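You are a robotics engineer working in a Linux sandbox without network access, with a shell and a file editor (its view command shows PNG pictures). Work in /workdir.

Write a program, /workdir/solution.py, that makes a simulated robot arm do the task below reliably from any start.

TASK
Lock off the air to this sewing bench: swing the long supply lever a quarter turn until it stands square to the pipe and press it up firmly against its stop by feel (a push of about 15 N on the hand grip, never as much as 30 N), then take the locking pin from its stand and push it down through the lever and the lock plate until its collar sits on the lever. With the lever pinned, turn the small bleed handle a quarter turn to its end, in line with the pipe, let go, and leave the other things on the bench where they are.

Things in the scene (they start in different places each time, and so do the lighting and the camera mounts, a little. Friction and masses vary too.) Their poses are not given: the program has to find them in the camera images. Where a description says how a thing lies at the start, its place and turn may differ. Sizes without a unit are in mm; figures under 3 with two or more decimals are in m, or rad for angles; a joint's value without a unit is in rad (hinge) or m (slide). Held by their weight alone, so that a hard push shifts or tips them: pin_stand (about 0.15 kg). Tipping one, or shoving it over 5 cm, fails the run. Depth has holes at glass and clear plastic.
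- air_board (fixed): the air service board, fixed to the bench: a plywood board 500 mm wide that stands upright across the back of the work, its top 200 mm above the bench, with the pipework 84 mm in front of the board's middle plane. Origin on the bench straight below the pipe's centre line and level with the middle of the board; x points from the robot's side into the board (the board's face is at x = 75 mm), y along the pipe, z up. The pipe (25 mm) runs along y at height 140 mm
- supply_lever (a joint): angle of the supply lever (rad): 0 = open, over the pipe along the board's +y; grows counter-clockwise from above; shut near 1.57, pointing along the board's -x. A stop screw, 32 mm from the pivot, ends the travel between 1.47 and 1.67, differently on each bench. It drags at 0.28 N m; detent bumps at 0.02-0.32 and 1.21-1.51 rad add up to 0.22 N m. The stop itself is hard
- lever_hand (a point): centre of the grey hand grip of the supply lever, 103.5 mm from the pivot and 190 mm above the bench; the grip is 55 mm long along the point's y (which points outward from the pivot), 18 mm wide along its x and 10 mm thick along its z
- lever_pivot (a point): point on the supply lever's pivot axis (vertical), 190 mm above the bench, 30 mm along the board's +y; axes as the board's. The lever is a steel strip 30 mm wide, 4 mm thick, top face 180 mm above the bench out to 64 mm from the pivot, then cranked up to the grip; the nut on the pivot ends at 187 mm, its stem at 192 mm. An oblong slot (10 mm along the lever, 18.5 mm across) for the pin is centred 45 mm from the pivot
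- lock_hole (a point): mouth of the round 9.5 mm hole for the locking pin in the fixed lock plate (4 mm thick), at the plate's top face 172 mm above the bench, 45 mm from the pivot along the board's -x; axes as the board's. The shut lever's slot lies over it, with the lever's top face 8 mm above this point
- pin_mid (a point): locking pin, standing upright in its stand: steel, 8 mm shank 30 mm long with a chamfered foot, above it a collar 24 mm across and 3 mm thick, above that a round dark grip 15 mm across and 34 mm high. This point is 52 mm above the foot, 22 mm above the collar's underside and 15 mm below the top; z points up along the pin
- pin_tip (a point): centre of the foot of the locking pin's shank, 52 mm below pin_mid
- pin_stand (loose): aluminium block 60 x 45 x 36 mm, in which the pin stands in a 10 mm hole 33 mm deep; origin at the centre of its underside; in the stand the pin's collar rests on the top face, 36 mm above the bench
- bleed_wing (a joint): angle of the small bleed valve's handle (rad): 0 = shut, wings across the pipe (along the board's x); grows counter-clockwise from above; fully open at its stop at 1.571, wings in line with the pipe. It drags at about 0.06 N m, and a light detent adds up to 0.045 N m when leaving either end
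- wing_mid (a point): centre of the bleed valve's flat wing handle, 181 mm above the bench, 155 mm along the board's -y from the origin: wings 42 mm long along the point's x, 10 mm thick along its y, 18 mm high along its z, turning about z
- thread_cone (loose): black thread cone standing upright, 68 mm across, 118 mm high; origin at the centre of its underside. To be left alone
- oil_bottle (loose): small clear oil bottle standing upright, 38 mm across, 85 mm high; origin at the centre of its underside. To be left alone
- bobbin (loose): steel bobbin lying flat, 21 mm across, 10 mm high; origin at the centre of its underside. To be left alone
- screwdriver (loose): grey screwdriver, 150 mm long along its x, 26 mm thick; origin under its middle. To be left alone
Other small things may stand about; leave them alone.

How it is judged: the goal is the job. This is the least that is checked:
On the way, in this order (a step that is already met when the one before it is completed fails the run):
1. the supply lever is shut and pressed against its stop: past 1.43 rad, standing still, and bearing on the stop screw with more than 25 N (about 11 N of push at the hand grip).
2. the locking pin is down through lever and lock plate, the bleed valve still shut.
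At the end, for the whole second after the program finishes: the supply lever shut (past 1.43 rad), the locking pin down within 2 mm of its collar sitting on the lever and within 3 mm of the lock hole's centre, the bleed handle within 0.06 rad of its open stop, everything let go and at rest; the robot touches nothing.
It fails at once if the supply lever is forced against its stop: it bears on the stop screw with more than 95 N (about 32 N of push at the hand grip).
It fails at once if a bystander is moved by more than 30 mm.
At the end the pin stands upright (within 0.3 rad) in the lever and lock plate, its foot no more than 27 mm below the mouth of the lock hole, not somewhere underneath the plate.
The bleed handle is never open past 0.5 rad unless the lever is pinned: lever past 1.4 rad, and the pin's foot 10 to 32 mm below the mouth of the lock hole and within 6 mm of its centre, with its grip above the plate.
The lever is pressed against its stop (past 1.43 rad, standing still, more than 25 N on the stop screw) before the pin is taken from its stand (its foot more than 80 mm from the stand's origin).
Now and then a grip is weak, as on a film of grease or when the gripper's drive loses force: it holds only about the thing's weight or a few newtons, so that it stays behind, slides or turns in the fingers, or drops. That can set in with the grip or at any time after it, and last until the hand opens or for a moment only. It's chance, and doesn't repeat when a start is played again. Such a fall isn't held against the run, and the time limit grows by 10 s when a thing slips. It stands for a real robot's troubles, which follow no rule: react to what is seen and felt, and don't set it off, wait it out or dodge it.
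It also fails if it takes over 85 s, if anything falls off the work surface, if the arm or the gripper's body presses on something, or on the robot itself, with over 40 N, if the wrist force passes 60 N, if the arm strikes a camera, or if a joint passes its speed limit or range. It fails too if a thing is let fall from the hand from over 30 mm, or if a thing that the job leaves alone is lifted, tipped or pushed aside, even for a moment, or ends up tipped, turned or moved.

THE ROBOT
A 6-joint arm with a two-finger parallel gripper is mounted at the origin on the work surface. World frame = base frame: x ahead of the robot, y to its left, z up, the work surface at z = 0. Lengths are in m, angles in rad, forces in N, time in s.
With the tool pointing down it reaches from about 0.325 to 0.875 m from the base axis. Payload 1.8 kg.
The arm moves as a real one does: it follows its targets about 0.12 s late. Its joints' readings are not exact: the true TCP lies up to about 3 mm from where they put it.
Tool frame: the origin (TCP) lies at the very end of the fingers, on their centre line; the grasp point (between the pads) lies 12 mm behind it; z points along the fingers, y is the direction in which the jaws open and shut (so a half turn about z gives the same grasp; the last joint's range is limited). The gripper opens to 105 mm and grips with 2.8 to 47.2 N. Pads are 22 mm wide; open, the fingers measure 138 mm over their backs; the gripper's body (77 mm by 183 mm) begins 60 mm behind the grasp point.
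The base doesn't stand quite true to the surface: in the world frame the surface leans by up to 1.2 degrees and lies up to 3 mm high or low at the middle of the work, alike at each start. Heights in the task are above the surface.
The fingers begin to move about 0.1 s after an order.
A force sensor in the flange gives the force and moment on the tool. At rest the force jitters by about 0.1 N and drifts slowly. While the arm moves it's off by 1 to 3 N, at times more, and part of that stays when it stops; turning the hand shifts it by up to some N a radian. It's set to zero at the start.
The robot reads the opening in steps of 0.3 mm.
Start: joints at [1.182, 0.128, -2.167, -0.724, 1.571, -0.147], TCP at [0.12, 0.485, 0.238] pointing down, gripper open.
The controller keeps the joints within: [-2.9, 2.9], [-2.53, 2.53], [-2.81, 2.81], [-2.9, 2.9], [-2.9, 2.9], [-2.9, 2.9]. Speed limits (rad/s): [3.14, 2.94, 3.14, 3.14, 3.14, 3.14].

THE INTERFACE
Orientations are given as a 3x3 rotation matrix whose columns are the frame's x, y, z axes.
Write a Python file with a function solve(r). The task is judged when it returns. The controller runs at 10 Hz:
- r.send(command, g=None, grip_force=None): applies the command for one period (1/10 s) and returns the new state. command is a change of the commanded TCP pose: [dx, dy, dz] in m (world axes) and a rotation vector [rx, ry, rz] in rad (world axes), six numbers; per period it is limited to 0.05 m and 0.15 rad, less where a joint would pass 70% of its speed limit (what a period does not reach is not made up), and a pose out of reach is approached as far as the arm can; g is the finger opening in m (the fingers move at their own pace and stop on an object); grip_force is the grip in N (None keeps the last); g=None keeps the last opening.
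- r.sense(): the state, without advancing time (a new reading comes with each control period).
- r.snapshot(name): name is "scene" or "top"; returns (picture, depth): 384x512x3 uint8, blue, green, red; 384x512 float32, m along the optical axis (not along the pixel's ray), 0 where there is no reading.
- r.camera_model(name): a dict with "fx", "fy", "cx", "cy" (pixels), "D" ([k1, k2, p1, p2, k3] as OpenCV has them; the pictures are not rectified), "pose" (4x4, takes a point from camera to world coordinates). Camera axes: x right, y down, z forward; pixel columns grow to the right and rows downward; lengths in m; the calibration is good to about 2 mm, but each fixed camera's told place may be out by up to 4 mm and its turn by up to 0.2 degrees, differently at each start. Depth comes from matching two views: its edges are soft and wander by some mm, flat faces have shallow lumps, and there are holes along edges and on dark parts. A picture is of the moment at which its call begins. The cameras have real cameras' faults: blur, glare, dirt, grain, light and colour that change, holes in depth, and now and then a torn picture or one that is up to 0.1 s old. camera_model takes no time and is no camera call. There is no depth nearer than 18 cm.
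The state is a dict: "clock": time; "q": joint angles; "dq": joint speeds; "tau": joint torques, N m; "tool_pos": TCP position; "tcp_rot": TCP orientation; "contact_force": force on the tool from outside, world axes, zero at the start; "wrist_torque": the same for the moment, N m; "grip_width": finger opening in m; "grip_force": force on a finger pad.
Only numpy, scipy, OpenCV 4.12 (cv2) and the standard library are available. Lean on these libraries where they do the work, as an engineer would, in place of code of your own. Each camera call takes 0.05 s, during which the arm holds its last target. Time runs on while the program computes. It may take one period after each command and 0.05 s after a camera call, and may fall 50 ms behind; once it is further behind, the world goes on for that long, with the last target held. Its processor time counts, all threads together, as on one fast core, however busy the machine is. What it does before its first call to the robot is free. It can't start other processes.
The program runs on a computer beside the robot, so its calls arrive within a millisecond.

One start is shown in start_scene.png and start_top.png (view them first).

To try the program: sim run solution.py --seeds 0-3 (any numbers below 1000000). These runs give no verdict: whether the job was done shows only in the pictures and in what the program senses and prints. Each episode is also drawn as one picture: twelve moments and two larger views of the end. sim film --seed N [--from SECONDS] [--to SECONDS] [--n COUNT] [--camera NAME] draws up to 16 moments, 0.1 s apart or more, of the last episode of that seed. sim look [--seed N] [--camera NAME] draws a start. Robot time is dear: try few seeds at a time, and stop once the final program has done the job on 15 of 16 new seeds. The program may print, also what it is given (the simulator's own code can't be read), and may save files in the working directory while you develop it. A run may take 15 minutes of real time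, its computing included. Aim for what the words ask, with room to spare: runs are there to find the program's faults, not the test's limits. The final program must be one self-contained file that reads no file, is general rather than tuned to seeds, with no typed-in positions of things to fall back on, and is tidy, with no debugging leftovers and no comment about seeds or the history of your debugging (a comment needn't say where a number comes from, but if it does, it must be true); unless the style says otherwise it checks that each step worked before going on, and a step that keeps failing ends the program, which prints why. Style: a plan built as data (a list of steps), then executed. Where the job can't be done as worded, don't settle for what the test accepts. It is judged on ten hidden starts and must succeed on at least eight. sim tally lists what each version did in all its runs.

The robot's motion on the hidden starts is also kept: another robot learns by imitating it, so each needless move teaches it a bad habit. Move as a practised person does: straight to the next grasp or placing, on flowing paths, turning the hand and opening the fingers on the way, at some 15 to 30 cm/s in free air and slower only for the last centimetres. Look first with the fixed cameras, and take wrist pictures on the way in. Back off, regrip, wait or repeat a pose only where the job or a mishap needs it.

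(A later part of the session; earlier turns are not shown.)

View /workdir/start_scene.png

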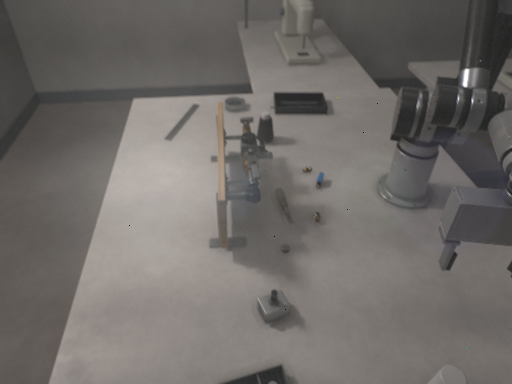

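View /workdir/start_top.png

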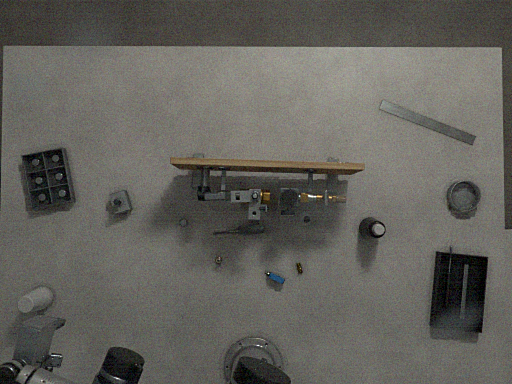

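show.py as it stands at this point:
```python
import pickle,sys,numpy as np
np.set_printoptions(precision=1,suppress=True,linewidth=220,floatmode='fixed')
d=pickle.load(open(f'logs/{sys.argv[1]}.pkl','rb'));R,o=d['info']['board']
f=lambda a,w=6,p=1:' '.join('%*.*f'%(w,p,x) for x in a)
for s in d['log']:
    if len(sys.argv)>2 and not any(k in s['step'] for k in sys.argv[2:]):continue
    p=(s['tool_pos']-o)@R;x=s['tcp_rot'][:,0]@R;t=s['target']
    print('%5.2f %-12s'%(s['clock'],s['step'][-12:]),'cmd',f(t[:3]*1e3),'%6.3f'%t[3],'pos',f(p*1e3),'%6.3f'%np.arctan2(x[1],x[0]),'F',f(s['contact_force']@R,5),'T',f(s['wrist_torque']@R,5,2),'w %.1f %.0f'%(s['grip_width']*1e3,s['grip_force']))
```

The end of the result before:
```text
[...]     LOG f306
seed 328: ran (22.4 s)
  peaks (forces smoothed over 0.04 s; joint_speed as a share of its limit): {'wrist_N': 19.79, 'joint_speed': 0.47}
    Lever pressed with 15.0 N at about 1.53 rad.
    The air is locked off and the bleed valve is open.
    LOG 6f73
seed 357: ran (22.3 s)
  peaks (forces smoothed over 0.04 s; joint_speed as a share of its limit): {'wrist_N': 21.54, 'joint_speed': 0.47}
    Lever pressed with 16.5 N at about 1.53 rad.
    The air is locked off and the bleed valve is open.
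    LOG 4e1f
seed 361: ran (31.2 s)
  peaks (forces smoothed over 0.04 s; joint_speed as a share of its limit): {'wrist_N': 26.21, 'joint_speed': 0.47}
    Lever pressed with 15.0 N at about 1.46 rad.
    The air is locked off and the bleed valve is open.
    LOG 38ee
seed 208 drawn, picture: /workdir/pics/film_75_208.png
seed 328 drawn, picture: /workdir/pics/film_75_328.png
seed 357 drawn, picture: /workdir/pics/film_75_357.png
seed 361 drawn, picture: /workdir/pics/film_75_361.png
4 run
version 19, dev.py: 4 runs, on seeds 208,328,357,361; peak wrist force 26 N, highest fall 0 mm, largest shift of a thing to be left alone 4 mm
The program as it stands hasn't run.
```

```bash
cd /workdir && python3 show.py 38ee reach_pin grip_pin carry insert | cut -c1-170; python3 show.py 4e1f reach_pin grip_pin carry insert reach_wing| cut -c1-170
```

View /workdir/pics/film_75_357.png

```text
 6.70 reach_pin    cmd -103.3   36.2  185.8 -0.060 pos -102.2   37.0  181.4 -0.061 F  -3.4   1.6  -1.2 T  0.01 -0.01 -0.13 w 39.0 0
 6.80 reach_pin    cmd -103.3   36.2  197.3 -0.059 pos -105.6   36.0  183.6 -0.060 F  -4.2   0.7  -1.5 T  0.00  0.03 -0.14 w 39.8 0
 6.90 reach_pin    cmd -102.2   34.1  212.1 -0.044 pos -107.3   35.4  192.4 -0.056 F  -4.6   1.1  -0.6 T  0.04  0.01 -0.14 w 40.0 0
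 7.00 reach_pin    cmd  -99.1   28.3  223.9 -0.005 pos -105.4   33.7  207.0 -0.039 F  -3.5   0.1  -0.8 T  0.04  0.01 -0.14 w 40.0 0
 7.10 reach_pin    cmd  -94.0   18.6  231.5  0.038 pos -102.0   28.8  220.7 -0.006 F  -3.5   1.1  -0.6 T  0.04  0.00 -0.14 w 40.0 0
 7.20 reach_pin    cmd  -87.2    5.5  234.8  0.088 pos  -97.1   19.9  229.7  0.036 F  -4.0   1.4  -0.2 T  0.03  0.01 -0.13 w 40.0 0
 7.30 reach_pin    cmd  -77.8  -12.3  235.0  0.153 pos  -90.4    7.4  234.0  0.087 F  -4.7   0.9  -0.5 T  0.05  0.01 -0.14 w 40.0 0
 7.40 reach_pin    cmd  -65.6  -35.5  235.0  0.238 pos  -81.4   -9.7  237.2  0.152 F  -5.2   0.8  -1.0 T  0.04  0.04 -0.16 w 40.0 0
 7.50 reach_pin    cmd  -52.9  -59.8  235.0  0.327 pos  -69.7  -31.4  239.2  0.231 F  -3.7  -0.0  -0.6 T  0.01  0.02 -0.13 w 40.0 0
 7.60 reach_pin    cmd  -40.1  -84.1  235.0  0.416 pos  -57.3  -55.2  239.1  0.317 F  -4.0   0.5  -0.6 T  0.01  0.02 -0.12 w 40.0 0
 7.70 reach_pin    cmd  -27.4 -108.4  235.0  0.505 pos  -44.7  -79.4  238.8  0.404 F  -3.1   0.9   0.8 T  0.01  0.01 -0.12 w 40.0 0
 7.80 reach_pin    cmd  -14.7 -132.6  235.0  0.594 pos  -31.9 -103.6  238.8  0.493 F  -2.9   0.6  -0.9 T  0.01  0.01 -0.13 w 40.0 0
 7.90 reach_pin    cmd   -1.9 -156.9  235.0  0.683 pos  -19.2 -127.8  238.9  0.582 F  -2.9  -1.2  -1.1 T  0.03  0.01 -0.13 w 40.0 0
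 8.00 reach_pin    cmd   10.8 -181.2  235.0  0.772 pos   -6.5 -152.0  239.1  0.670 F  -2.5  -1.5  -0.9 T  0.02  0.02 -0.10 w 40.0 0
 8.10 reach_pin    cmd   23.6 -205.5  235.0  0.860 pos    6.3 -176.2  239.2  0.759 F  -4.0  -0.2  -1.5 T  0.03  0.01 -0.10 w 40.0 0
 8.20 reach_pin    cmd   36.3 -229.7  235.0  0.949 pos   19.0 -200.4  239.3  0.848 F  -2.6   0.4   0.7 T  0.01  0.01 -0.07 w 40.0 0
 8.30 reach_pin    cmd   47.1 -250.2  235.0  1.024 pos   31.5 -224.2  239.3  0.934 F  -2.1   0.3  -0.6 T -0.01 -0.00 -0.08 w 40.0 0
 8.40 reach_pin    cmd   54.7 -264.7  233.9  1.078 pos   42.3 -245.1  238.9  1.007 F  -1.4   0.3  -1.0 T -0.02 -0.01 -0.05 w 40.0 0
 8.50 reach_pin    cmd   60.6 -275.9  229.1  1.122 pos   50.6 -261.2  237.6  1.065 F  -2.1  -1.1  -0.9 T -0.01  0.01 -0.07 w 40.0 0
 8.60 reach_pin    cmd   64.7 -283.8  220.3  1.162 pos   56.4 -273.1  233.5  1.113 F  -1.7  -1.0   0.3 T -0.02 -0.00 -0.07 w 40.0 0
 8.70 reach_pin    cmd   67.1 -288.3  207.4  1.193 pos   59.4 -281.0  224.2  1.153 F  -0.7  -0.9   0.1 T -0.02  0.00 -0.03 w 40.0 0
 8.80 reach_pin    cmd   67.6 -289.4  188.6  1.200 pos   63.3 -286.6  213.3  1.182 F  -0.4  -0.7   0.2 T -0.00  0.03 -0.04 w 40.0 0
 8.90 reach_pin    cmd   67.6 -289.4  163.5  1.200 pos   68.6 -290.2  200.3  1.195 F  -0.1  -0.1   0.5 T -0.01 -0.01 -0.05 w 40.0 0
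 9.00 reach_pin    cmd   67.6 -289.4  138.9  1.200 pos   69.3 -290.8  177.7  1.199 F   0.5  -0.3  -0.5 T  0.02  0.03 -0.03 w 40.0 0
 9.10 reach_pin    cmd   67.6 -289.4  117.1  1.200 pos   69.0 -290.7  152.2  1.200 F  -1.2  -1.0   0.7 T  0.01  0.02 -0.07 w 40.0 0
 9.20 reach_pin    cmd   67.6 -289.4   98.3  1.200 pos   68.8 -290.6  128.8  1.200 F   0.4  -0.9   0.8 T  0.01  0.01 -0.05 w 40.0 0
 9.30 reach_pin    cmd   67.6 -289.4   82.2  1.200 pos   68.8 -290.6  109.0  1.200 F  -0.8  -2.1   0.7 T -0.00  0.01 -0.05 w 40.0 0
 9.40 reach_pin    cmd   67.6 -289.4   69.1  1.200 pos   68.8 -290.6   92.3  1.200 F  -1.0  -0.7   0.8 T  0.01  0.02 -0.06 w 40.0 0
 9.50 reach_pin    cmd   67.6 -289.4   58.9  1.200 pos   68.9 -290.6   78.5  1.200 F  -1.5  -1.1  -0.8 T  0.02  0.02 -0.04 w 40.0 0
 9.60 reach_pin    cmd   67.6 -289.4   51.5  1.200 pos   69.0 -290.3   67.1  1.200 F  -1.7  -1.0   0.3 T -0.00  0.01 -0.04 w 40.0 0
 9.70 reach_pin    cmd   67.6 -289.4   47.0  1.200 pos   68.1 -289.8   56.9  1.200 F  -1.7  -0.2  -0.8 T  0.03  0.02 -0.04 w 40.0 0
 9.80 reach_pin    cmd   67.6 -289.4   45.0  1.200 pos   67.2 -289.3   49.8  1.200 F  -0.7  -1.0  -0.4 T  0.01  0.02 -0.04 w 40.0 0
10.05 grip_pin     cmd   67.6 -289.4   45.0  1.200 pos   67.0 -289.1   46.1  1.200 F  -0.8  -1.5  -0.0 T  0.00  0.01 -0.05 w 40.0 0
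10.15 grip_pin     cmd   67.6 -289.4   45.0  1.200 pos   67.1 -289.1   46.1  1.200 F  -1.0  -1.3   0.0 T  0.00  0.01 -0.06 w 28.3 0
10.25 grip_pin     cmd   67.6 -289.4   45.0  1.200 pos   67.1 -289.0   46.1  1.200 F   0.1  -1.8  -0.1 T -0.15 -0.32 -0.06 w 14.3 30
10.35 carry_pin    cmd   67.6 -289.4   49.2  1.200 pos   67.1 -289.1   46.1  1.200 F  -0.6  -1.5   0.1 T -0.02 -0.04 -0.06 w 14.3 30
10.45 carry_pin    cmd   67.6 -289.4   54.9  1.200 pos   67.0 -289.0   46.4  1.200 F  -0.4  -1.9  -1.4 T -0.02 -0.05 -0.07 w 14.3 30
10.55 carry_pin    cmd   67.6 -289.4   62.0  1.200 pos   66.4 -288.8   50.1  1.200 F  -0.7  -1.2  -1.3 T  0.00  0.01 -0.04 w 14.3 30
10.65 carry_pin    cmd   67.6 -289.4   70.6  1.200 pos   67.3 -289.1   59.4  1.200 F  -1.4  -1.5  -1.6 T  0.02  0.02 -0.04 w 14.3 30
10.75 carry_pin    cmd   67.6 -289.4   81.9  1.200 pos   68.0 -289.4   70.1  1.200 F  -1.0  -1.0  -1.4 T  0.02  0.03 -0.02 w 14.3 30
10.85 carry_pin    cmd   67.6 -289.4   99.7  1.200 pos   67.5 -289.2   81.4  1.200 F  -0.8  -1.5  -1.8 T  0.03  0.03 -0.04 w 14.3 30
10.95 carry_pin    cmd   67.6 -289.4  124.4  1.200 pos   65.8 -288.5   96.1  1.200 F  -0.7  -0.3  -2.8 T  0.03  0.02 -0.04 w 14.3 30
11.05 carry_pin    cmd   67.6 -289.4  152.2  1.200 pos   64.4 -288.0  117.5  1.200 F  -0.6  -1.9  -3.7 T  0.05  0.05 -0.06 w 14.3 30
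11.15 carry_pin    cmd   67.6 -289.4  179.9  1.200 pos   65.2 -288.3  145.4  1.200 F   0.9  -0.6  -0.7 T  0.01  0.02 -0.03 w 14.3 30
11.25 carry_pin    cmd   67.6 -289.4  207.2  1.200 pos   65.8 -288.5  174.4  1.200 F  -1.1  -0.8  -1.5 T  0.02  0.03 -0.05 w 14.3 30
11.35 carry_pin    cmd   67.6 -289.3  228.9  1.200 pos   66.1 -288.5  201.9  1.200 F  -1.8   0.5   0.1 T  0.01  0.01 -0.04 w 14.3 30
11.45 carry_pin    cmd   66.9 -287.3  244.4  1.186 pos   66.1 -288.6  225.4  1.198 F  -0.6  -1.2   0.0 T  0.00  0.01 -0.05 w 14.3 30
11.55 carry_pin    cmd   64.9 -281.5  256.2  1.147 pos   64.9 -288.1  242.2  1.180 F  -0.4   0.2   0.4 T  0.01 -0.00 -0.03 w 14.3 30
11.65 carry_pin    cmd   61.4 -271.6  264.1  1.101 pos   62.3 -285.1  253.7  1.143 F  -0.4  -1.2  -0.3 T -0.03  0.01 -0.03 w 14.3 30
11.75 carry_pin    cmd   56.6 -257.8  267.8  1.048 pos   60.5 -277.1  263.8  1.098 F  -0.8  -2.7  -2.2 T -0.01  0.05 -0.04 w 14.3 30
11.85 carry_pin    cmd   49.6 -237.8  268.1  0.974 pos   58.8 -264.8  272.0  1.042 F  -0.6  -2.0   0.3 T -0.05 -0.02 -0.05 w 14.3 30
11.95 carry_pin    cmd   40.6 -212.2  268.1  0.879 pos   51.2 -245.3  271.8  0.969 F  -0.4  -2.6  -0.8 T -0.05 -0.01 -0.05 w 14.3 30
12.05 carry_pin    cmd   31.4 -186.0  268.1  0.781 pos   41.6 -220.6  270.1  0.881 F  -0.9  -2.1  -1.6 T  0.02  0.03 -0.09 w 14.3 30
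12.15 carry_pin    cmd   22.2 -159.8  268.1  0.684 pos   33.1 -194.4  270.6  0.786 F  -1.2  -2.7  -0.9 T  0.01  0.01 -0.05 w 14.3 30
12.25 carry_pin    cmd   13.0 -133.6  268.1  0.586 pos   24.2 -167.8  271.0  0.689 F  -2.1  -0.7  -0.0 T  0.02  0.01 -0.09 w 14.3 30
12.35 carry_pin    cmd    3.8 -107.4  268.1  0.489 pos   15.2 -141.5  271.0  0.592 F  -4.7  -0.3  -2.0 T -0.01  0.01 -0.10 w 14.3 30
12.45 carry_pin    cmd   -5.3  -81.1  268.1  0.391 pos    6.2 -115.2  271.0  0.495 F  -2.7  -2.3  -1.1 T  0.01  0.01 -0.09 w 14.3 30
12.55 carry_pin    cmd  -14.3  -55.5  268.1  0.296 pos   -2.7  -89.0  271.0  0.397 F  -1.7   0.7  -1.5 T  0.02  0.01 -0.10 w 14.3 30
12.65 carry_pin    cmd  -22.4  -32.4  268.1  0.210 pos  -11.5  -63.4  271.1  0.304 F  -3.3   0.5  -0.9 T  0.03  0.01 -0.12 w 14.3 30
12.75 carry_pin    cmd  -29.6  -12.1  268.1  0.134 pos  -19.6  -39.8  271.1  0.218 F  -3.6   0.1  -0.3 T  0.01  0.01 -0.12 w 14.3 30
12.85 carry_pin    cmd  -35.4    4.6  266.5  0.072 pos  -26.8  -18.9  271.0  0.142 F  -3.2   1.0  -2.1 T  0.06  0.01 -0.11 w 14.3 30
12.95 carry_pin    cmd  -39.4   16.1  261.1  0.028 pos  -32.6   -1.7  269.9  0.080 F  -4.2   0.9  -0.8 T  0.03  0.02 -0.14 w 14.3 30
13.05 carry_pin    cmd  -42.1   23.8  252.0  0.004 pos  -36.7   11.0  268.5  0.034 F  -3.6   0.6   0.2 T  0.02  0.04 -0.14 w 14.3 30
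13.15 carry_pin    cmd  -43.4   27.4  242.2  0.000 pos  -39.2   19.6  262.6  0.008 F  -3.8   1.1  -0.6 T  0.02  0.03 -0.14 w 14.3 30
13.25 carry_pin    cmd  -43.8   28.5  234.7  0.000 pos  -41.0   24.1  252.6 -0.002 F  -4.1   0.2  -1.7 T  0.02  0.03 -0.13 w 14.3 30
13.35 carry_pin    cmd  -43.9   28.7  230.1  0.000 pos  -41.7   25.9  243.5 -0.005 F  -4.1   0.5  -0.7 T -0.01  0.02 -0.14 w 14.3 30
13.45 carry_pin    cmd  -43.9   28.8  228.1  0.000 pos  -42.5   27.1  235.7 -0.004 F  -3.3  -0.1  -0.5 T -0.00  0.02 -0.11 w 14.3 30
13.55 pin/press_on cmd  -44.4   29.4  226.5  0.000 pos  -43.2   28.1  231.0 -0.003 F  -4.2   0.8  -1.2 T -0.00  0.01 -0.16 w 14.3 30
13.65 pin/press_on cmd  -44.4   29.4  224.9  0.000 pos  -43.7   29.2  228.7 -0.001 F  -3.7   0.9  -0.2 T -0.01  0.02 -0.14 w 14.3 30
13.75 pin/press_on cmd  -44.2   28.9  223.3  0.000 pos  -43.9   29.7  227.1 -0.001 F  -3.3   0.7  -0.3 T -0.00  0.02 -0.12 w 14.3 30
13.85 pin/press_on cmd  -44.0   28.5  221.7  0.000 pos  -43.9   29.6  225.2 -0.001 F  -4.0   0.5  -0.4 T -0.01  0.01 -0.13 w 14.3 30
13.95 pin/press_on cmd  -43.9   28.3  220.1  0.000 pos  -44.0   29.6  223.2 -0.000 F  -4.0   0.7  -0.0 T -0.02  0.02 -0.12 w 14.3 30
14.05 pin/press_on cmd  -43.8   28.2  218.5  0.000 pos  -44.0   29.6  221.4 -0.000 F  -3.9   0.8  -0.3 T -0.01  0.02 -0.12 w 14.3 30
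14.15 pin/press_on cmd  -43.8   28.1  216.9  0.000 pos  -43.8   29.7  219.8 -0.000 F  -4.4   0.4   3.8 T -0.07  0.19 -0.13 w 14.3 30
14.25 pin/press_on cmd  -43.8   28.1  216.5  0.000 pos  -42.6   29.9  219.8  0.000 F  -5.4   1.1   8.3 T -0.07  0.30 -0.15 w 14.3 30
14.35 pin/press_on cmd  -44.7   28.6  216.5  0.000 pos  -42.2   30.0  219.7  0.000 F  -5.5   0.7   9.7 T -0.07  0.33 -0.14 w 14.3 30
14.45 pin/press_on cmd  -45.6   28.9  216.5  0.000 pos  -42.3   30.0  219.7  0.000 F  -5.2   0.9  12.3 T -0.04  0.29 -0.15 w 14.3 30
14.55 pin/press_on cmd  -46.6   29.3  216.5  0.000 pos  -42.4   29.9  219.6  0.000 F  -5.3   0.5  15.3 T -0.03  0.25 -0.14 w 14.3 30
14.65 pin/press_on cmd  -47.5   29.4  216.5  0.000 pos  -42.5   29.9  219.6  0.000 F  -5.1   0.6  18.2 T -0.00  0.18 -0.14 w 14.3 30
14.75 pin/press_on cmd  -48.5   29.7  216.5  0.000 pos  -42.7   29.9  219.5  0.000 F  -5.0   0.8  21.5 T  0.03  0.12 -0.14 w 14.3 30
14.85 pin/press_on cmd  -49.4   30.1  217.0  0.000 pos  -42.9   29.9  219.4  0.000 F  -3.3   1.0  22.4 T  0.05 -0.06 -0.12 w 14.3 30
14.95 pin/press_on cmd  -49.4   30.1  217.6  0.000 pos  -43.9   30.1  219.5  0.000 F  -1.0   0.1  16.3 T -0.21 -0.58 -0.13 w 14.3 30
15.05 pin/press_on cmd  -48.4   30.0  217.6  0.000 pos  -44.3   30.2  219.6  0.000 F  -1.2  -0.1  12.9 T -0.10 -0.48 -0.12 w 14.3 30
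15.15 pin/press_on cmd  -47.4   29.9  217.6  0.000 pos  -44.3   30.2  219.6  0.000 F  -1.5   0.4  12.9 T -0.10 -0.48 -0.11 w 14.3 30
15.25 _pin/hop_pin cmd  -47.4   29.9  222.5  0.000 pos  -44.3   30.2  219.6  0.000 F  -1.4   0.4  14.3 T -0.08 -0.54 -0.11 w 14.3 30
15.35 _pin/hop_pin cmd  -44.4   30.2  227.5  0.000 pos  -46.1   29.9  219.7  0.000 F  -1.9   0.9   8.0 T  0.07 -0.34 -0.11 w 14.3 30
15.45 _pin/hop_pin cmd  -44.4   30.2  231.1  0.000 pos  -47.9   29.5  220.2  0.001 F  -4.1   0.9  -0.9 T  0.00  0.02 -0.15 w 14.3 30
15.55 _pin/hop_pin cmd  -45.3   30.8  231.1  0.000 pos  -46.9   29.7  224.6  0.001 F  -3.6   1.1  -1.5 T  0.01 -0.02 -0.14 w 14.3 30
15.65 _pin/hop_pin cmd  -46.2   31.4  231.1  0.000 pos  -46.0   30.1  228.9 -0.001 F  -3.8   1.0  -0.7 T  0.01 -0.02 -0.14 w 14.3 30
15.75 _pin/hop_pin cmd  -46.7   31.7  231.1  0.000 pos  -46.5   31.1  230.4  0.000 F  -3.7   1.1  -0.7 T  0.01  0.00 -0.13 w 14.3 30
15.85 pin/press_on cmd  -46.8   31.9  229.5  0.000 pos  -46.7   31.8  231.0  0.000 F  -3.5   0.3  -1.5 T  0.03 -0.02 -0.12 w 14.3 30
15.95 pin/press_on cmd  -46.7   31.7  227.9  0.000 pos  -46.9   32.1  231.0  0.000 F  -3.8   0.5  -1.8 T  0.02 -0.01 -0.13 w 14.3 30
16.05 pin/press_on cmd  -46.6   31.5  226.3  0.000 pos  -46.6   32.2  231.2  0.000 F  -4.1   0.4  -2.2 T  0.01  0.02 -0.12 w 14.3 30
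16.15 pin/press_on cmd  -46.7   31.4  224.7  0.000 pos  -44.7   32.5  232.4  0.000 F  -4.5   0.2  -0.5 T  0.00  0.01 -0.14 w 14.3 30
16.25 pin/press_on cmd  -47.4   31.1  223.1  0.000 pos  -44.1   32.7  230.6  0.000 F  -3.1  -0.2  -0.9 T -0.01 -0.01 -0.11 w 14.3 30
16.35 pin/press_on cmd  -47.8   31.0  221.5  0.000 pos  -45.9   32.4  226.4  0.000 F  -3.8   1.0  -1.5 T  0.01  0.01 -0.12 w 14.3 30
16.45 pin/press_on cmd  -47.5   31.0  219.9  0.000 pos  -47.0   32.2  223.7  0.000 F  -3.6   0.1  -1.2 T  0.02  0.00 -0.12 w 14.3 30
16.55 pin/press_on cmd  -47.0   31.1  218.3  0.000 pos  -47.1   32.2  221.7  0.000 F  -3.7   0.4  -1.4 T  0.00  0.01 -0.12 w 14.3 30
16.65 pin/press_on cmd  -46.7   31.2  216.7  0.000 pos  -46.8   32.3  219.9  0.000 F  -4.4   0.7   0.3 T -0.03  0.07 -0.14 w 14.3 30
16.75 pin/press_on cmd  -46.6   31.2  215.1  0.000 pos  -45.2   32.6  219.7  0.000 F  -5.0   0.3   9.4 T -0.08  0.32 -0.14 w 14.3 30
16.85 pin/press_on cmd  -47.6   31.2  215.1  0.000 pos  -44.1   32.8  219.6  0.000 F  -6.6   0.5  13.9 T -0.12  0.45 -0.16 w 14.3 30
16.95 pin/press_on cmd  -48.6   31.4  215.1  0.000 pos  -44.1   32.8  219.6  0.000 F  -6.7   0.5  17.0 T -0.09  0.44 -0.16 w 14.3 30
17.05 pin/press_on cmd  -49.6   31.5  215.1  0.000 pos  -44.3   32.8  219.5  0.000 F  -6.4   0.7  20.5 T -0.07  0.38 -0.16 w 14.3 30
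17.15 pin/press_on cmd  -50.6   31.6  215.4  0.000 pos  -44.4   32.7  219.4  0.000 F  -5.9   0.7  24.3 T -0.05  0.29 -0.15 w 14.3 30
17.25 pin/press_on cmd  -51.6   31.8  216.3  0.000 pos  -44.7   32.7  219.3  0.000 F  -5.8   1.0  25.4 T  0.02  0.16 -0.15 w 14.3 30
17.35 pin/press_on cmd  -52.5   32.2  217.4  0.000 pos  -45.6   32.5  219.5  0.000 F  -3.2   1.9  16.3 T  0.26 -0.41 -0.14 w 14.3 30
17.45 pin/press_on cmd  -52.3   33.1  217.4  0.000 pos  -46.6   32.4  219.6 -0.001 F  -2.9   1.3  10.4 T  0.08 -0.38 -0.14 w 14.3 30
17.55 pin/press_on cmd  -51.6   33.9  217.4  0.000 pos  -46.8   32.7  219.6 -0.002 F  -3.0  -0.2  10.4 T -0.24 -0.31 -0.14 w 14.3 30
17.65 pin/press_on cmd  -51.6   33.9  217.4  0.000 pos  -47.2   33.2  219.5 -0.001 F  -3.1  -0.9  12.7 T -0.39 -0.27 -0.15 w 14.3 30
17.75 _pin/hop_pin cmd  -51.6   33.9  222.3  0.000 pos  -47.5   33.3  219.4 -0.001 F  -1.8  -1.5  16.8 T -0.38 -0.52 -0.13 w 14.3 30
17.85 _pin/hop_pin cmd  -47.3   33.2  227.3  0.000 pos  -50.0   33.0  219.3 -0.001 F  -2.1   1.0   5.9 T  0.03 -0.23 -0.12 w 14.3 30
17.95 _pin/hop_pin cmd  -47.3   33.2  231.1  0.000 pos  -51.6   32.6  219.7 -0.001 F  -4.0   1.3  -1.8 T  0.01  0.02 -0.15 w 14.3 30
18.05 _pin/hop_pin cmd  -44.7   32.3  231.1  0.000 pos  -49.0   33.1  225.5 -0.001 F  -4.3   0.2  -1.1 T  0.02 -0.01 -0.15 w 14.3 30
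18.15 _pin/hop_pin cmd  -42.1   31.4  231.1  0.000 pos  -45.9   33.6  230.0  0.001 F  -4.3   0.2  -0.8 T  0.02 -0.02 -0.14 w 14.3 30
< truncated lines 115-160 >
...03 -0.62 -0.11 w 14.3 30
22.85 pin/press_on cmd  -52.4   32.5  208.6  0.000 pos  -53.9   32.3  212.6 -0.000 F  -0.6   0.4  -0.9 T -0.05 -0.64 -0.11 w 14.3 30
22.95 pin/press_on cmd  -52.2   32.5  207.0  0.000 pos  -53.0   32.5  211.1 -0.000 F  -3.0   0.8  -0.9 T -0.01 -0.01 -0.13 w 14.3 30
23.05 pin/press_on cmd  -51.9   32.5  205.4  0.000 pos  -52.0   32.7  209.1 -0.001 F  -3.2   1.4  -0.7 T  0.01  0.00 -0.15 w 14.3 30
23.15 pin/press_on cmd  -52.2   32.5  203.8  0.000 pos  -51.0   32.9  207.5 -0.001 F  -3.8   1.4  -0.8 T  0.02  0.02 -0.13 w 14.3 30
23.25 pin/press_on cmd  -52.7   32.3  201.4  0.000 pos  -51.6   32.7  205.2 -0.001 F  -3.8   0.9  -0.8 T  0.00  0.00 -0.14 w 14.3 30
23.35 pin/press_on cmd  -52.7   32.4  199.0  0.000 pos  -52.1   32.6  203.0 -0.001 F  -4.0   1.0  -1.0 T -0.00  0.00 -0.14 w 14.3 30
23.45 pin/press_on cmd  -52.5   32.4  196.6  0.000 pos  -52.3   32.6  200.5 -0.001 F  -4.0   1.3  -0.9 T  0.00  0.01 -0.14 w 14.3 30
23.55 pin/press_on cmd  -52.3   32.4  194.2  0.000 pos  -52.2   32.6  197.9 -0.001 F  -3.7   0.7  -1.5 T  0.00  0.00 -0.11 w 14.3 30
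23.65 pin/press_on cmd  -52.3   32.4  192.6  0.000 pos  -52.1   32.7  195.4 -0.001 F  -3.3   0.4  -0.9 T  0.00  0.00 -0.13 w 14.3 30
23.75 pin/press_on cmd  -52.3   32.4  191.0  0.000 pos  -52.1   32.7  193.5 -0.001 F  -4.2   0.3  -0.7 T  0.00  0.01 -0.15 w 14.3 30
23.85 pin/press_on cmd  -52.3   32.4  189.4  0.000 pos  -52.1   32.7  192.1 -0.001 F  -4.2   0.5  -1.5 T  0.00 -0.00 -0.14 w 14.3 30
23.95 pin/press_on cmd  -52.3   32.4  187.8  0.000 pos  -52.0   32.8  190.6 -0.001 F  -4.2   0.3  -0.9 T  0.00  0.00 -0.14 w 14.3 30
24.05 pin/press_on cmd  -52.3   32.4  186.2  0.000 pos  -51.3   32.9  189.9 -0.001 F  -4.7   1.0   5.0 T -0.04  0.16 -0.15 w 14.3 30
24.15 pin/press_on cmd  -53.1   33.0  186.0  0.000 pos  -50.5   33.1  189.7 -0.001 F -14.2  -2.3  19.4 T -0.62  1.94 -0.16 w 14.3 30
 7.50 reach_pin    cmd -103.5   29.2  185.6  0.008 pos -103.7   30.1  179.1  0.008 F   7.2  -0.4   0.6 T -0.02 -0.14  0.02 w 39.0 0
 7.60 reach_pin    cmd -103.5   29.2  196.8  0.008 pos -104.8   30.6  180.5  0.008 F   6.5  -1.4  -0.7 T -0.03 -0.15  0.02 w 39.8 0
 7.70 reach_pin    cmd -102.7   27.2  211.4  0.007 pos -104.5   30.0  190.4  0.008 F   6.2  -1.2  -0.6 T -0.03 -0.14  0.02 w 40.0 0
 7.80 reach_pin    cmd -100.3   21.5  223.1  0.007 pos -102.9   27.3  205.6  0.007 F   5.6  -0.0  -0.1 T  0.01 -0.13  0.03 w 40.0 0
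 7.90 reach_pin    cmd  -96.3   12.0  230.9  0.006 pos  -99.6   22.1  220.2  0.008 F   6.4  -1.1   0.2 T  0.00 -0.11  0.02 w 40.0 0
 8.00 reach_pin    cmd  -90.9   -0.9  234.6  0.006 pos  -96.6   14.3  228.8  0.007 F   6.4  -0.6  -0.2 T -0.00 -0.06  0.02 w 40.0 0
 8.10 reach_pin    cmd  -83.4  -18.6  235.0  0.005 pos  -90.4    1.5  237.2  0.006 F   5.4  -0.2   0.4 T  0.01 -0.04  0.02 w 40.0 0
 8.20 reach_pin    cmd  -73.6  -41.9  235.0  0.004 pos  -82.1  -15.5  240.9  0.006 F   6.4  -0.4   1.6 T  0.02 -0.02  0.03 w 40.0 0
 8.30 reach_pin    cmd  -63.5  -65.9  235.0  0.003 pos  -72.3  -37.1  241.2  0.004 F   4.4  -0.9   0.8 T -0.00  0.04  0.02 w 40.0 0
 8.40 reach_pin    cmd  -55.7  -84.6  235.0  0.002 pos  -62.4  -60.2  240.2  0.001 F   6.3  -1.8   0.4 T -0.05  0.06  0.01 w 40.0 0
 8.50 reach_pin    cmd  -49.9  -98.3  232.9  0.001 pos  -54.4  -80.0  238.9 -0.002 F   7.7  -1.5  -0.0 T -0.06  0.10 -0.00 w 40.0 0
 8.60 reach_pin    cmd  -45.6 -108.6  227.4  0.001 pos  -47.8  -95.2  237.6 -0.003 F   6.3  -0.7   3.2 T -0.06  0.12 -0.00 w 40.0 0
 8.70 reach_pin    cmd  -42.6 -115.8  218.2  0.000 pos  -42.6 -106.6  234.3 -0.002 F   5.6  -1.5   2.9 T -0.06  0.15 -0.01 w 40.0 0
 8.80 reach_pin    cmd  -40.9 -119.8  204.6  0.000 pos  -38.8 -114.9  226.9 -0.002 F   5.7  -1.3   2.5 T -0.04  0.17  0.00 w 40.0 0
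 8.90 reach_pin    cmd  -40.6 -120.4  184.7  0.000 pos  -35.4 -121.5  216.1  0.000 F   5.4  -0.9   3.2 T -0.04  0.19 -0.00 w 40.0 0
 9.00 reach_pin    cmd  -40.6 -120.4  159.4  0.000 pos  -33.1 -125.3  199.7  0.003 F   4.8   0.0   3.3 T -0.03  0.17  0.00 w 40.0 0
 9.10 reach_pin    cmd  -40.6 -120.4  135.6  0.000 pos  -32.6 -125.8  176.1  0.003 F   5.8  -0.8   2.1 T -0.02  0.23  0.01 w 40.0 0
 9.20 reach_pin    cmd  -40.6 -120.4  114.6  0.000 pos  -33.0 -125.2  150.3  0.001 F   5.9  -1.4   2.5 T -0.03  0.21  0.00 w 40.0 0
 9.30 reach_pin    cmd  -40.6 -120.4   96.4  0.000 pos  -34.6 -123.1  125.9 -0.002 F   7.3  -0.5   1.3 T -0.02  0.21  0.01 w 40.0 0
 9.40 reach_pin    cmd  -40.6 -120.4   81.0  0.000 pos  -36.0 -121.2  105.4 -0.005 F   5.3  -0.5   2.5 T -0.02  0.22  0.01 w 40.0 0
 9.50 reach_pin    cmd  -40.6 -120.4   68.3  0.000 pos  -36.0 -121.2   89.4 -0.005 F   6.0  -0.8   2.3 T -0.04  0.20  0.01 w 40.0 0
 9.60 reach_pin    cmd  -40.6 -120.4   58.4  0.000 pos  -36.0 -121.2   76.2 -0.005 F   4.8  -1.1   1.8 T -0.03  0.20 -0.00 w 40.0 0
 9.70 reach_pin    cmd  -40.6 -120.4   51.3  0.000 pos  -36.1 -121.2   65.8 -0.005 F   6.3  -1.8   1.7 T -0.04  0.20 -0.00 w 40.0 0
 9.80 reach_pin    cmd  -40.6 -120.4   46.9  0.000 pos  -36.0 -121.2   58.5 -0.004 F   6.5  -0.7   2.7 T -0.02  0.19  0.01 w 40.0 0
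 9.90 reach_pin    cmd  -40.6 -120.4   45.0  0.000 pos  -35.9 -121.1   53.9 -0.003 F   5.8  -1.6   3.0 T -0.04  0.19  0.00 w 40.0 0
10.15 grip_pin     cmd  -41.2 -111.1   45.0  0.000 pos  -35.5 -121.6   52.6 -0.000 F   5.2  -1.9   2.4 T -0.03  0.22 -0.00 w 40.0 0
10.25 grip_pin     cmd  -41.2 -111.1   45.0  0.000 pos  -34.9 -119.5   54.4  0.001 F   6.6  -1.1   2.3 T -0.02  0.19  0.01 w 40.0 0
10.35 grip_pin     cmd  -41.2 -111.1   45.0  0.000 pos  -35.5 -114.8   52.5 -0.001 F   6.0  -1.3   1.4 T -0.01  0.21  0.01 w 28.3 0
10.45 grip_pin     cmd  -41.2 -111.1   45.0  0.000 pos  -35.5 -113.0   51.9 -0.000 F   5.7  -2.0   3.3 T -0.14  0.17 -0.05 w 14.3 30
10.55 carry_pin    cmd  -41.2 -111.1   49.1  0.000 pos  -35.4 -112.0   51.9  0.000 F   6.2  -2.6   7.8 T -0.37 -0.33 -0.16 w 14.3 30
10.65 carry_pin    cmd  -41.2 -111.1   54.6  0.000 pos  -36.1 -110.9   52.6 -0.000 F   5.2  -2.3   1.9 T -0.13  0.23 -0.05 w 14.3 30
10.75 carry_pin    cmd  -41.2 -111.1   61.5  0.000 pos  -36.5 -109.7   56.5 -0.002 F   5.7  -1.9   0.6 T -0.08  0.26 -0.02 w 14.3 30
10.85 carry_pin    cmd  -41.2 -111.1   69.7  0.000 pos  -36.0 -110.1   65.0 -0.001 F   6.1  -0.8   1.0 T -0.02  0.25  0.01 w 14.3 30
10.95 carry_pin    cmd  -41.2 -111.1   80.2  0.000 pos  -35.5 -110.5   74.7  0.000 F   6.1  -1.6   1.0 T -0.02  0.26  0.00 w 14.3 30
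11.05 carry_pin    cmd  -41.2 -111.1   96.8  0.000 pos  -35.6 -110.5   85.2 -0.000 F   5.2  -1.3   1.3 T -0.02  0.27  0.01 w 14.3 30
11.15 carry_pin    cmd  -41.2 -111.1  119.8  0.000 pos  -35.9 -110.1   99.2 -0.002 F   4.6  -1.5   0.3 T -0.02  0.28  0.02 w 14.3 30
11.25 carry_pin    cmd  -41.2 -111.1  146.9  0.000 pos  -35.9 -110.1  120.0 -0.002 F   5.9  -2.9   1.2 T -0.03  0.27  0.01 w 14.3 30
11.35 carry_pin    cmd  -41.2 -111.1  172.4  0.000 pos  -35.5 -110.6  146.7 -0.001 F   5.0  -1.7   0.1 T -0.02  0.27  0.01 w 14.3 30
11.45 carry_pin    cmd  -41.2 -110.4  192.2  0.000 pos  -35.2 -110.9  174.3  0.001 F   6.0   0.4  -0.1 T -0.02  0.23  0.00 w 14.3 30
11.55 carry_pin    cmd  -41.3 -106.3  208.9  0.000 pos  -36.1 -109.3  196.2  0.001 F   6.0  -0.6   1.1 T -0.05  0.25 -0.00 w 14.3 30
11.65 carry_pin    cmd  -41.5  -97.7  224.9  0.000 pos  -36.4 -105.2  213.2  0.000 F   6.6  -0.6   2.1 T -0.03  0.25  0.01 w 14.3 30
11.75 carry_pin    cmd  -41.8  -85.3  238.4  0.000 pos  -35.8  -98.7  229.7  0.000 F   5.6  -2.3   1.3 T -0.07  0.24 -0.02 w 14.3 30
11.85 carry_pin    cmd  -42.3  -66.7  251.5  0.000 pos  -36.2  -86.8  243.8 -0.000 F   6.3  -2.1   2.6 T -0.07  0.24 -0.02 w 14.3 30
11.95 carry_pin    cmd  -43.0  -43.5  262.2  0.000 pos  -36.7  -69.4  256.5 -0.001 F   7.1  -1.9   1.3 T -0.07  0.25 -0.02 w 14.3 30
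12.05 carry_pin    cmd  -43.6  -20.9  267.4  0.000 pos  -37.1  -47.8  268.0 -0.000 F   5.9  -1.3   3.2 T -0.04  0.24  0.00 w 14.3 30
12.15 carry_pin    cmd  -44.1   -0.9  268.6  0.000 pos  -38.1  -24.8  273.7 -0.001 F   5.8  -2.0   2.0 T -0.01  0.21  0.01 w 14.3 30
12.25 carry_pin    cmd  -44.5   14.8  266.7  0.000 pos  -39.0   -4.1  274.9 -0.001 F   6.1  -1.1   1.7 T -0.00  0.23  0.02 w 14.3 30
12.35 carry_pin    cmd  -44.8   26.8  260.9  0.000 pos  -39.4   12.4  273.8 -0.000 F   5.5  -1.4   1.3 T -0.02  0.28  0.01 w 14.3 30
12.45 carry_pin    cmd  -45.1   34.6  251.4  0.000 pos  -39.5   24.9  272.4  0.003 F   6.0  -1.4   2.6 T  0.00  0.23  0.03 w 14.3 30
12.55 carry_pin    cmd  -45.1   38.0  242.0  0.000 pos  -39.6   33.4  265.0  0.005 F   7.0  -0.5   2.1 T  0.01  0.24  0.03 w 14.3 30
12.65 carry_pin    cmd  -45.2   39.0  234.9  0.000 pos  -39.8   37.9  254.3  0.003 F   4.9   0.7   2.2 T -0.00  0.26  0.01 w 14.3 30
12.75 carry_pin    cmd  -45.2   39.3  230.5  0.000 pos  -40.0   39.7  245.2  0.001 F   5.0  -1.5   1.1 T -0.02  0.27  0.01 w 14.3 30
12.85 carry_pin    cmd  -45.2   39.3  228.6  0.000 pos  -40.1   40.2  239.8  0.001 F   5.1  -1.2   1.4 T -0.01  0.27  0.01 w 14.3 30
12.95 pin/press_on cmd  -45.1   38.9  227.0  0.000 pos  -39.8   39.9  237.2  0.001 F   4.9  -0.8   2.2 T -0.02  0.26  0.01 w 14.3 30
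13.05 pin/press_on cmd  -45.2   38.9  225.4  0.000 pos  -39.5   39.7  235.3  0.001 F   5.7  -0.8   2.5 T -0.02  0.25  0.01 w 14.3 30
13.15 pin/press_on cmd  -45.3   38.9  223.8  0.000 pos  -39.4   39.7  233.2  0.001 F   5.7  -0.4   1.8 T -0.02  0.26  0.02 w 14.3 30
13.25 pin/press_on cmd  -45.4   38.9  222.2  0.000 pos  -39.5   39.8  231.0  0.001 F   5.8  -1.0   1.4 T -0.02  0.25  0.01 w 14.3 30
13.35 pin/press_on cmd  -45.4   38.9  220.6  0.000 pos  -39.6   39.9  229.0  0.000 F   5.8  -1.2   1.8 T -0.02  0.26  0.01 w 14.3 30
13.45 pin/press_on cmd  -45.4   38.9  219.0  0.000 pos  -39.7   39.9  227.1  0.000 F   5.6  -1.0   2.2 T -0.02  0.25  0.01 w 14.3 30
13.55 pin/press_on cmd  -45.4   38.9  217.4  0.000 pos  -39.6   39.9  225.5  0.000 F   5.9  -0.7   1.5 T -0.02  0.24  0.02 w 14.3 30
13.65 pin/press_on cmd  -45.4   38.8  215.8  0.000 pos  -39.6   39.9  223.8  0.000 F   5.8  -1.3   2.1 T -0.02  0.24  0.01 w 14.3 30
13.75 pin/press_on cmd  -45.4   38.8  214.2  0.000 pos  -39.6   39.9  222.2  0.000 F   5.4  -1.0   2.0 T -0.03  0.25  0.00 w 14.3 30
13.85 pin/press_on cmd  -45.4   38.8  212.6  0.000 pos  -39.6   39.9  220.6  0.000 F   5.6  -1.5   1.3 T -0.03  0.26  0.01 w 14.3 30
13.95 pin/press_on cmd  -45.4   38.8  211.0  0.000 pos  -39.6   39.9  219.0  0.000 F   5.2  -1.2   1.8 T -0.03  0.25  0.00 w 14.3 30
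14.05 pin/press_on cmd  -45.4   38.8  209.4  0.000 pos  -39.6   39.9  217.4  0.001 F   5.5  -0.4   2.2 T -0.02  0.24  0.01 w 14.3 30
14.15 pin/press_on cmd  -45.4   38.8  207.8  0.000 pos  -39.6   39.9  215.8  0.001 F   4.5  -0.6   4.0 T -0.01  0.11  0.02 w 14.3 30
14.25 pin/press_on cmd  -45.4   38.8  206.2  0.000 pos  -39.3   39.7  214.9  0.002 F   5.5  -2.1   2.3 T -0.22  0.19 -0.07 w 14.3 30
14.35 pin/press_on cmd  -45.5   38.9  204.6  0.000 pos  -39.4   39.7  212.8  0.002 F   6.5  -3.7   3.0 T -0.50  0.04 -0.19 w 14.3 30
14.45 pin/press_on cmd  -45.5   38.8  202.2  0.000 pos  -39.5   39.8  211.2  0.002 F   6.7  -4.1   2.9 T -0.54  0.02 -0.21 w 14.3 30
14.55 pin/press_on cmd  -45.5   38.7  199.8  0.000 pos  -39.5   39.8  209.1  0.002 F   6.7  -3.7   2.6 T -0.59 -0.02 -0.23 w 14.3 30
14.65 pin/press_on cmd  -45.5   38.6  197.4  0.000 pos  -39.5   39.8  206.5  0.002 F   7.0  -3.7   2.8 T -0.66 -0.06 -0.26 w 14.3 30
14.75 pin/press_on cmd  -45.5   38.6  195.0  0.000 pos  -39.5   39.8  203.9  0.002 F   7.1  -3.7   2.1 T -0.59 -0.07 -0.25 w 14.3 30
14.85 pin/press_on cmd  -45.5   38.5  192.6  0.000 pos  -39.9   39.3  201.3  0.001 F   7.6  -2.1   2.1 T -0.30 -0.14 -0.11 w 14.3 30
14.95 pin/press_on cmd  -45.4   38.5  191.0  0.000 pos  -40.0   39.1  198.8  0.000 F   7.2  -1.6   2.4 T -0.22 -0.18 -0.08 w 14.3 30
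15.05 pin/press_on cmd  -45.1   38.6  189.4  0.000 pos  -39.9   39.1  197.0 -0.000 F   7.0  -1.2   1.9 T -0.19 -0.10 -0.07 w 14.3 30
15.15 pin/press_on cmd  -45.0   38.6  187.8  0.000 pos  -39.6   38.9  195.9  0.001 F   3.9   0.1   7.3 T  0.10 -0.08  0.08 w 14.3 30
15.25 reach_wing   cmd  -45.0   38.6  187.8  0.000 pos  -39.0   38.7  195.9  0.002 F   2.4   0.0  13.7 T  0.09 -0.37  0.08 w 14.3 30
15.35 reach_wing   cmd  -45.0   38.6  187.8  0.000 pos  -39.4   39.0  194.4  0.001 F   5.6  -0.8   2.4 T -0.02  0.19  0.01 w 19.9 0
15.45 reach_wing   cmd  -45.0   38.6  194.4  0.000 pos  -39.6   39.1  194.1  0.000 F   6.2  -0.7   2.8 T -0.03  0.16  0.01 w 20.9 0
15.55 reach_wing   cmd  -45.0   38.6  205.5  0.000 pos  -41.1   40.3  194.0 -0.004 F   6.3  -1.5   1.7 T -0.03  0.22  0.01 w 20.9 0
15.65 reach_wing   cmd  -45.0   38.6  221.2  0.000 pos  -43.0   41.7  201.5 -0.007 F   5.1  -0.7   1.4 T -0.01  0.23  0.02 w 20.9 0
15.75 reach_wing   cmd  -44.4   35.9  235.3  0.000 pos  -43.9   40.5  214.5 -0.011 F   5.5  -0.2   1.1 T -0.02  0.19  0.01 w 20.9 0
15.85 reach_wing   cmd  -42.7   29.0  243.8  0.000 pos  -43.3   36.1  230.8 -0.012 F   5.6  -0.7   1.3 T -0.01  0.17  0.02 w 20.9 0
15.95 reach_wing   cmd  -39.8   16.9  247.7  0.000 pos  -41.0   30.6  243.7 -0.006 F   5.8  -1.1   2.2 T -0.01  0.15  0.03 w 29.6 0
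16.05 reach_wing   cmd  -35.7   -0.2  246.8  0.000 pos  -37.8   21.5  248.4 -0.001 F   6.1   0.3   2.5 T  0.03  0.12  0.03 w 31.6 0
16.15 reach_wing   cmd  -30.1  -23.4  245.0  0.000 pos  -34.2    5.8  247.3 -0.000 F   5.9   0.9   1.2 T  0.01  0.15  0.03 w 31.9 0
16.25 reach_wing   cmd  -23.8  -49.4  242.8  0.000 pos  -29.3  -16.0  247.5  0.000 F   6.1   0.3   2.1 T  0.01  0.07  0.03 w 31.9 0
16.35 reach_wing   cmd  -17.6  -75.1  240.7  0.000 pos  -23.5  -41.1  246.0  0.000 F   6.9  -1.4   1.0 T -0.03  0.04  0.01 w 31.9 0
16.45 reach_wing   cmd  -11.9  -98.7  238.8  0.000 pos  -18.0  -66.6  242.9 -0.000 F   6.5  -1.7  -0.0 T -0.02  0.01  0.01 w 31.9 0
16.55 reach_wing   cmd   -7.2 -117.8  237.2  0.000 pos  -12.9  -90.2  239.8 -0.001 F   6.3  -1.4   1.2 T -0.04 -0.03  0.01 w 31.9 0
16.65 reach_wing   cmd   -3.9 -131.5  233.4  0.000 pos   -8.6 -109.9  236.8 -0.001 F   7.7  -1.1   1.0 T -0.05 -0.10  0.02 w 31.9 0
16.75 reach_wing   cmd   -1.7 -140.6  225.2  0.000 pos   -5.4 -124.7  232.8 -0.001 F   6.9  -1.0   1.5 T -0.06 -0.11  0.02 w 31.9 0
16.85 reach_wing   cmd   -0.6 -145.2  212.6  0.000 pos   -3.2 -134.8  225.5 -0.001 F   6.7  -1.4   2.6 T -0.04 -0.13  0.02 w 31.9 0
16.95 reach_wing   cmd   -0.5 -145.7  200.0  0.000 pos   -2.7 -139.7  213.2 -0.001 F   6.5  -1.9   0.6 T -0.06 -0.16  0.02 w 31.9 0
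17.05 reach_wing   cmd   -0.5 -145.7  190.3  0.000 pos   -2.2 -141.9  200.5 -0.000 F   7.0  -1.3   0.3 T -0.02 -0.13  0.02 w 31.9 0
17.15 reach_wing   cmd   -0.5 -145.7  183.2  0.000 pos    0.8 -145.3  193.8  0.000 F   6.2  -1.3   0.5 T -0.05 -0.15  0.02 w 31.9 0
17.25 reach_wing   cmd   -0.5 -145.7  178.9  0.000 pos    1.2 -145.9  186.9  0.000 F   6.7  -1.1   0.7 T -0.04 -0.14  0.02 w 31.9 0
17.35 reach_wing   cmd   -0.5 -145.7  177.0  0.000 pos    0.5 -145.4  181.4  0.000 F   6.9  -1.1   0.3 T -0.02 -0.14  0.02 w 31.9 0
```

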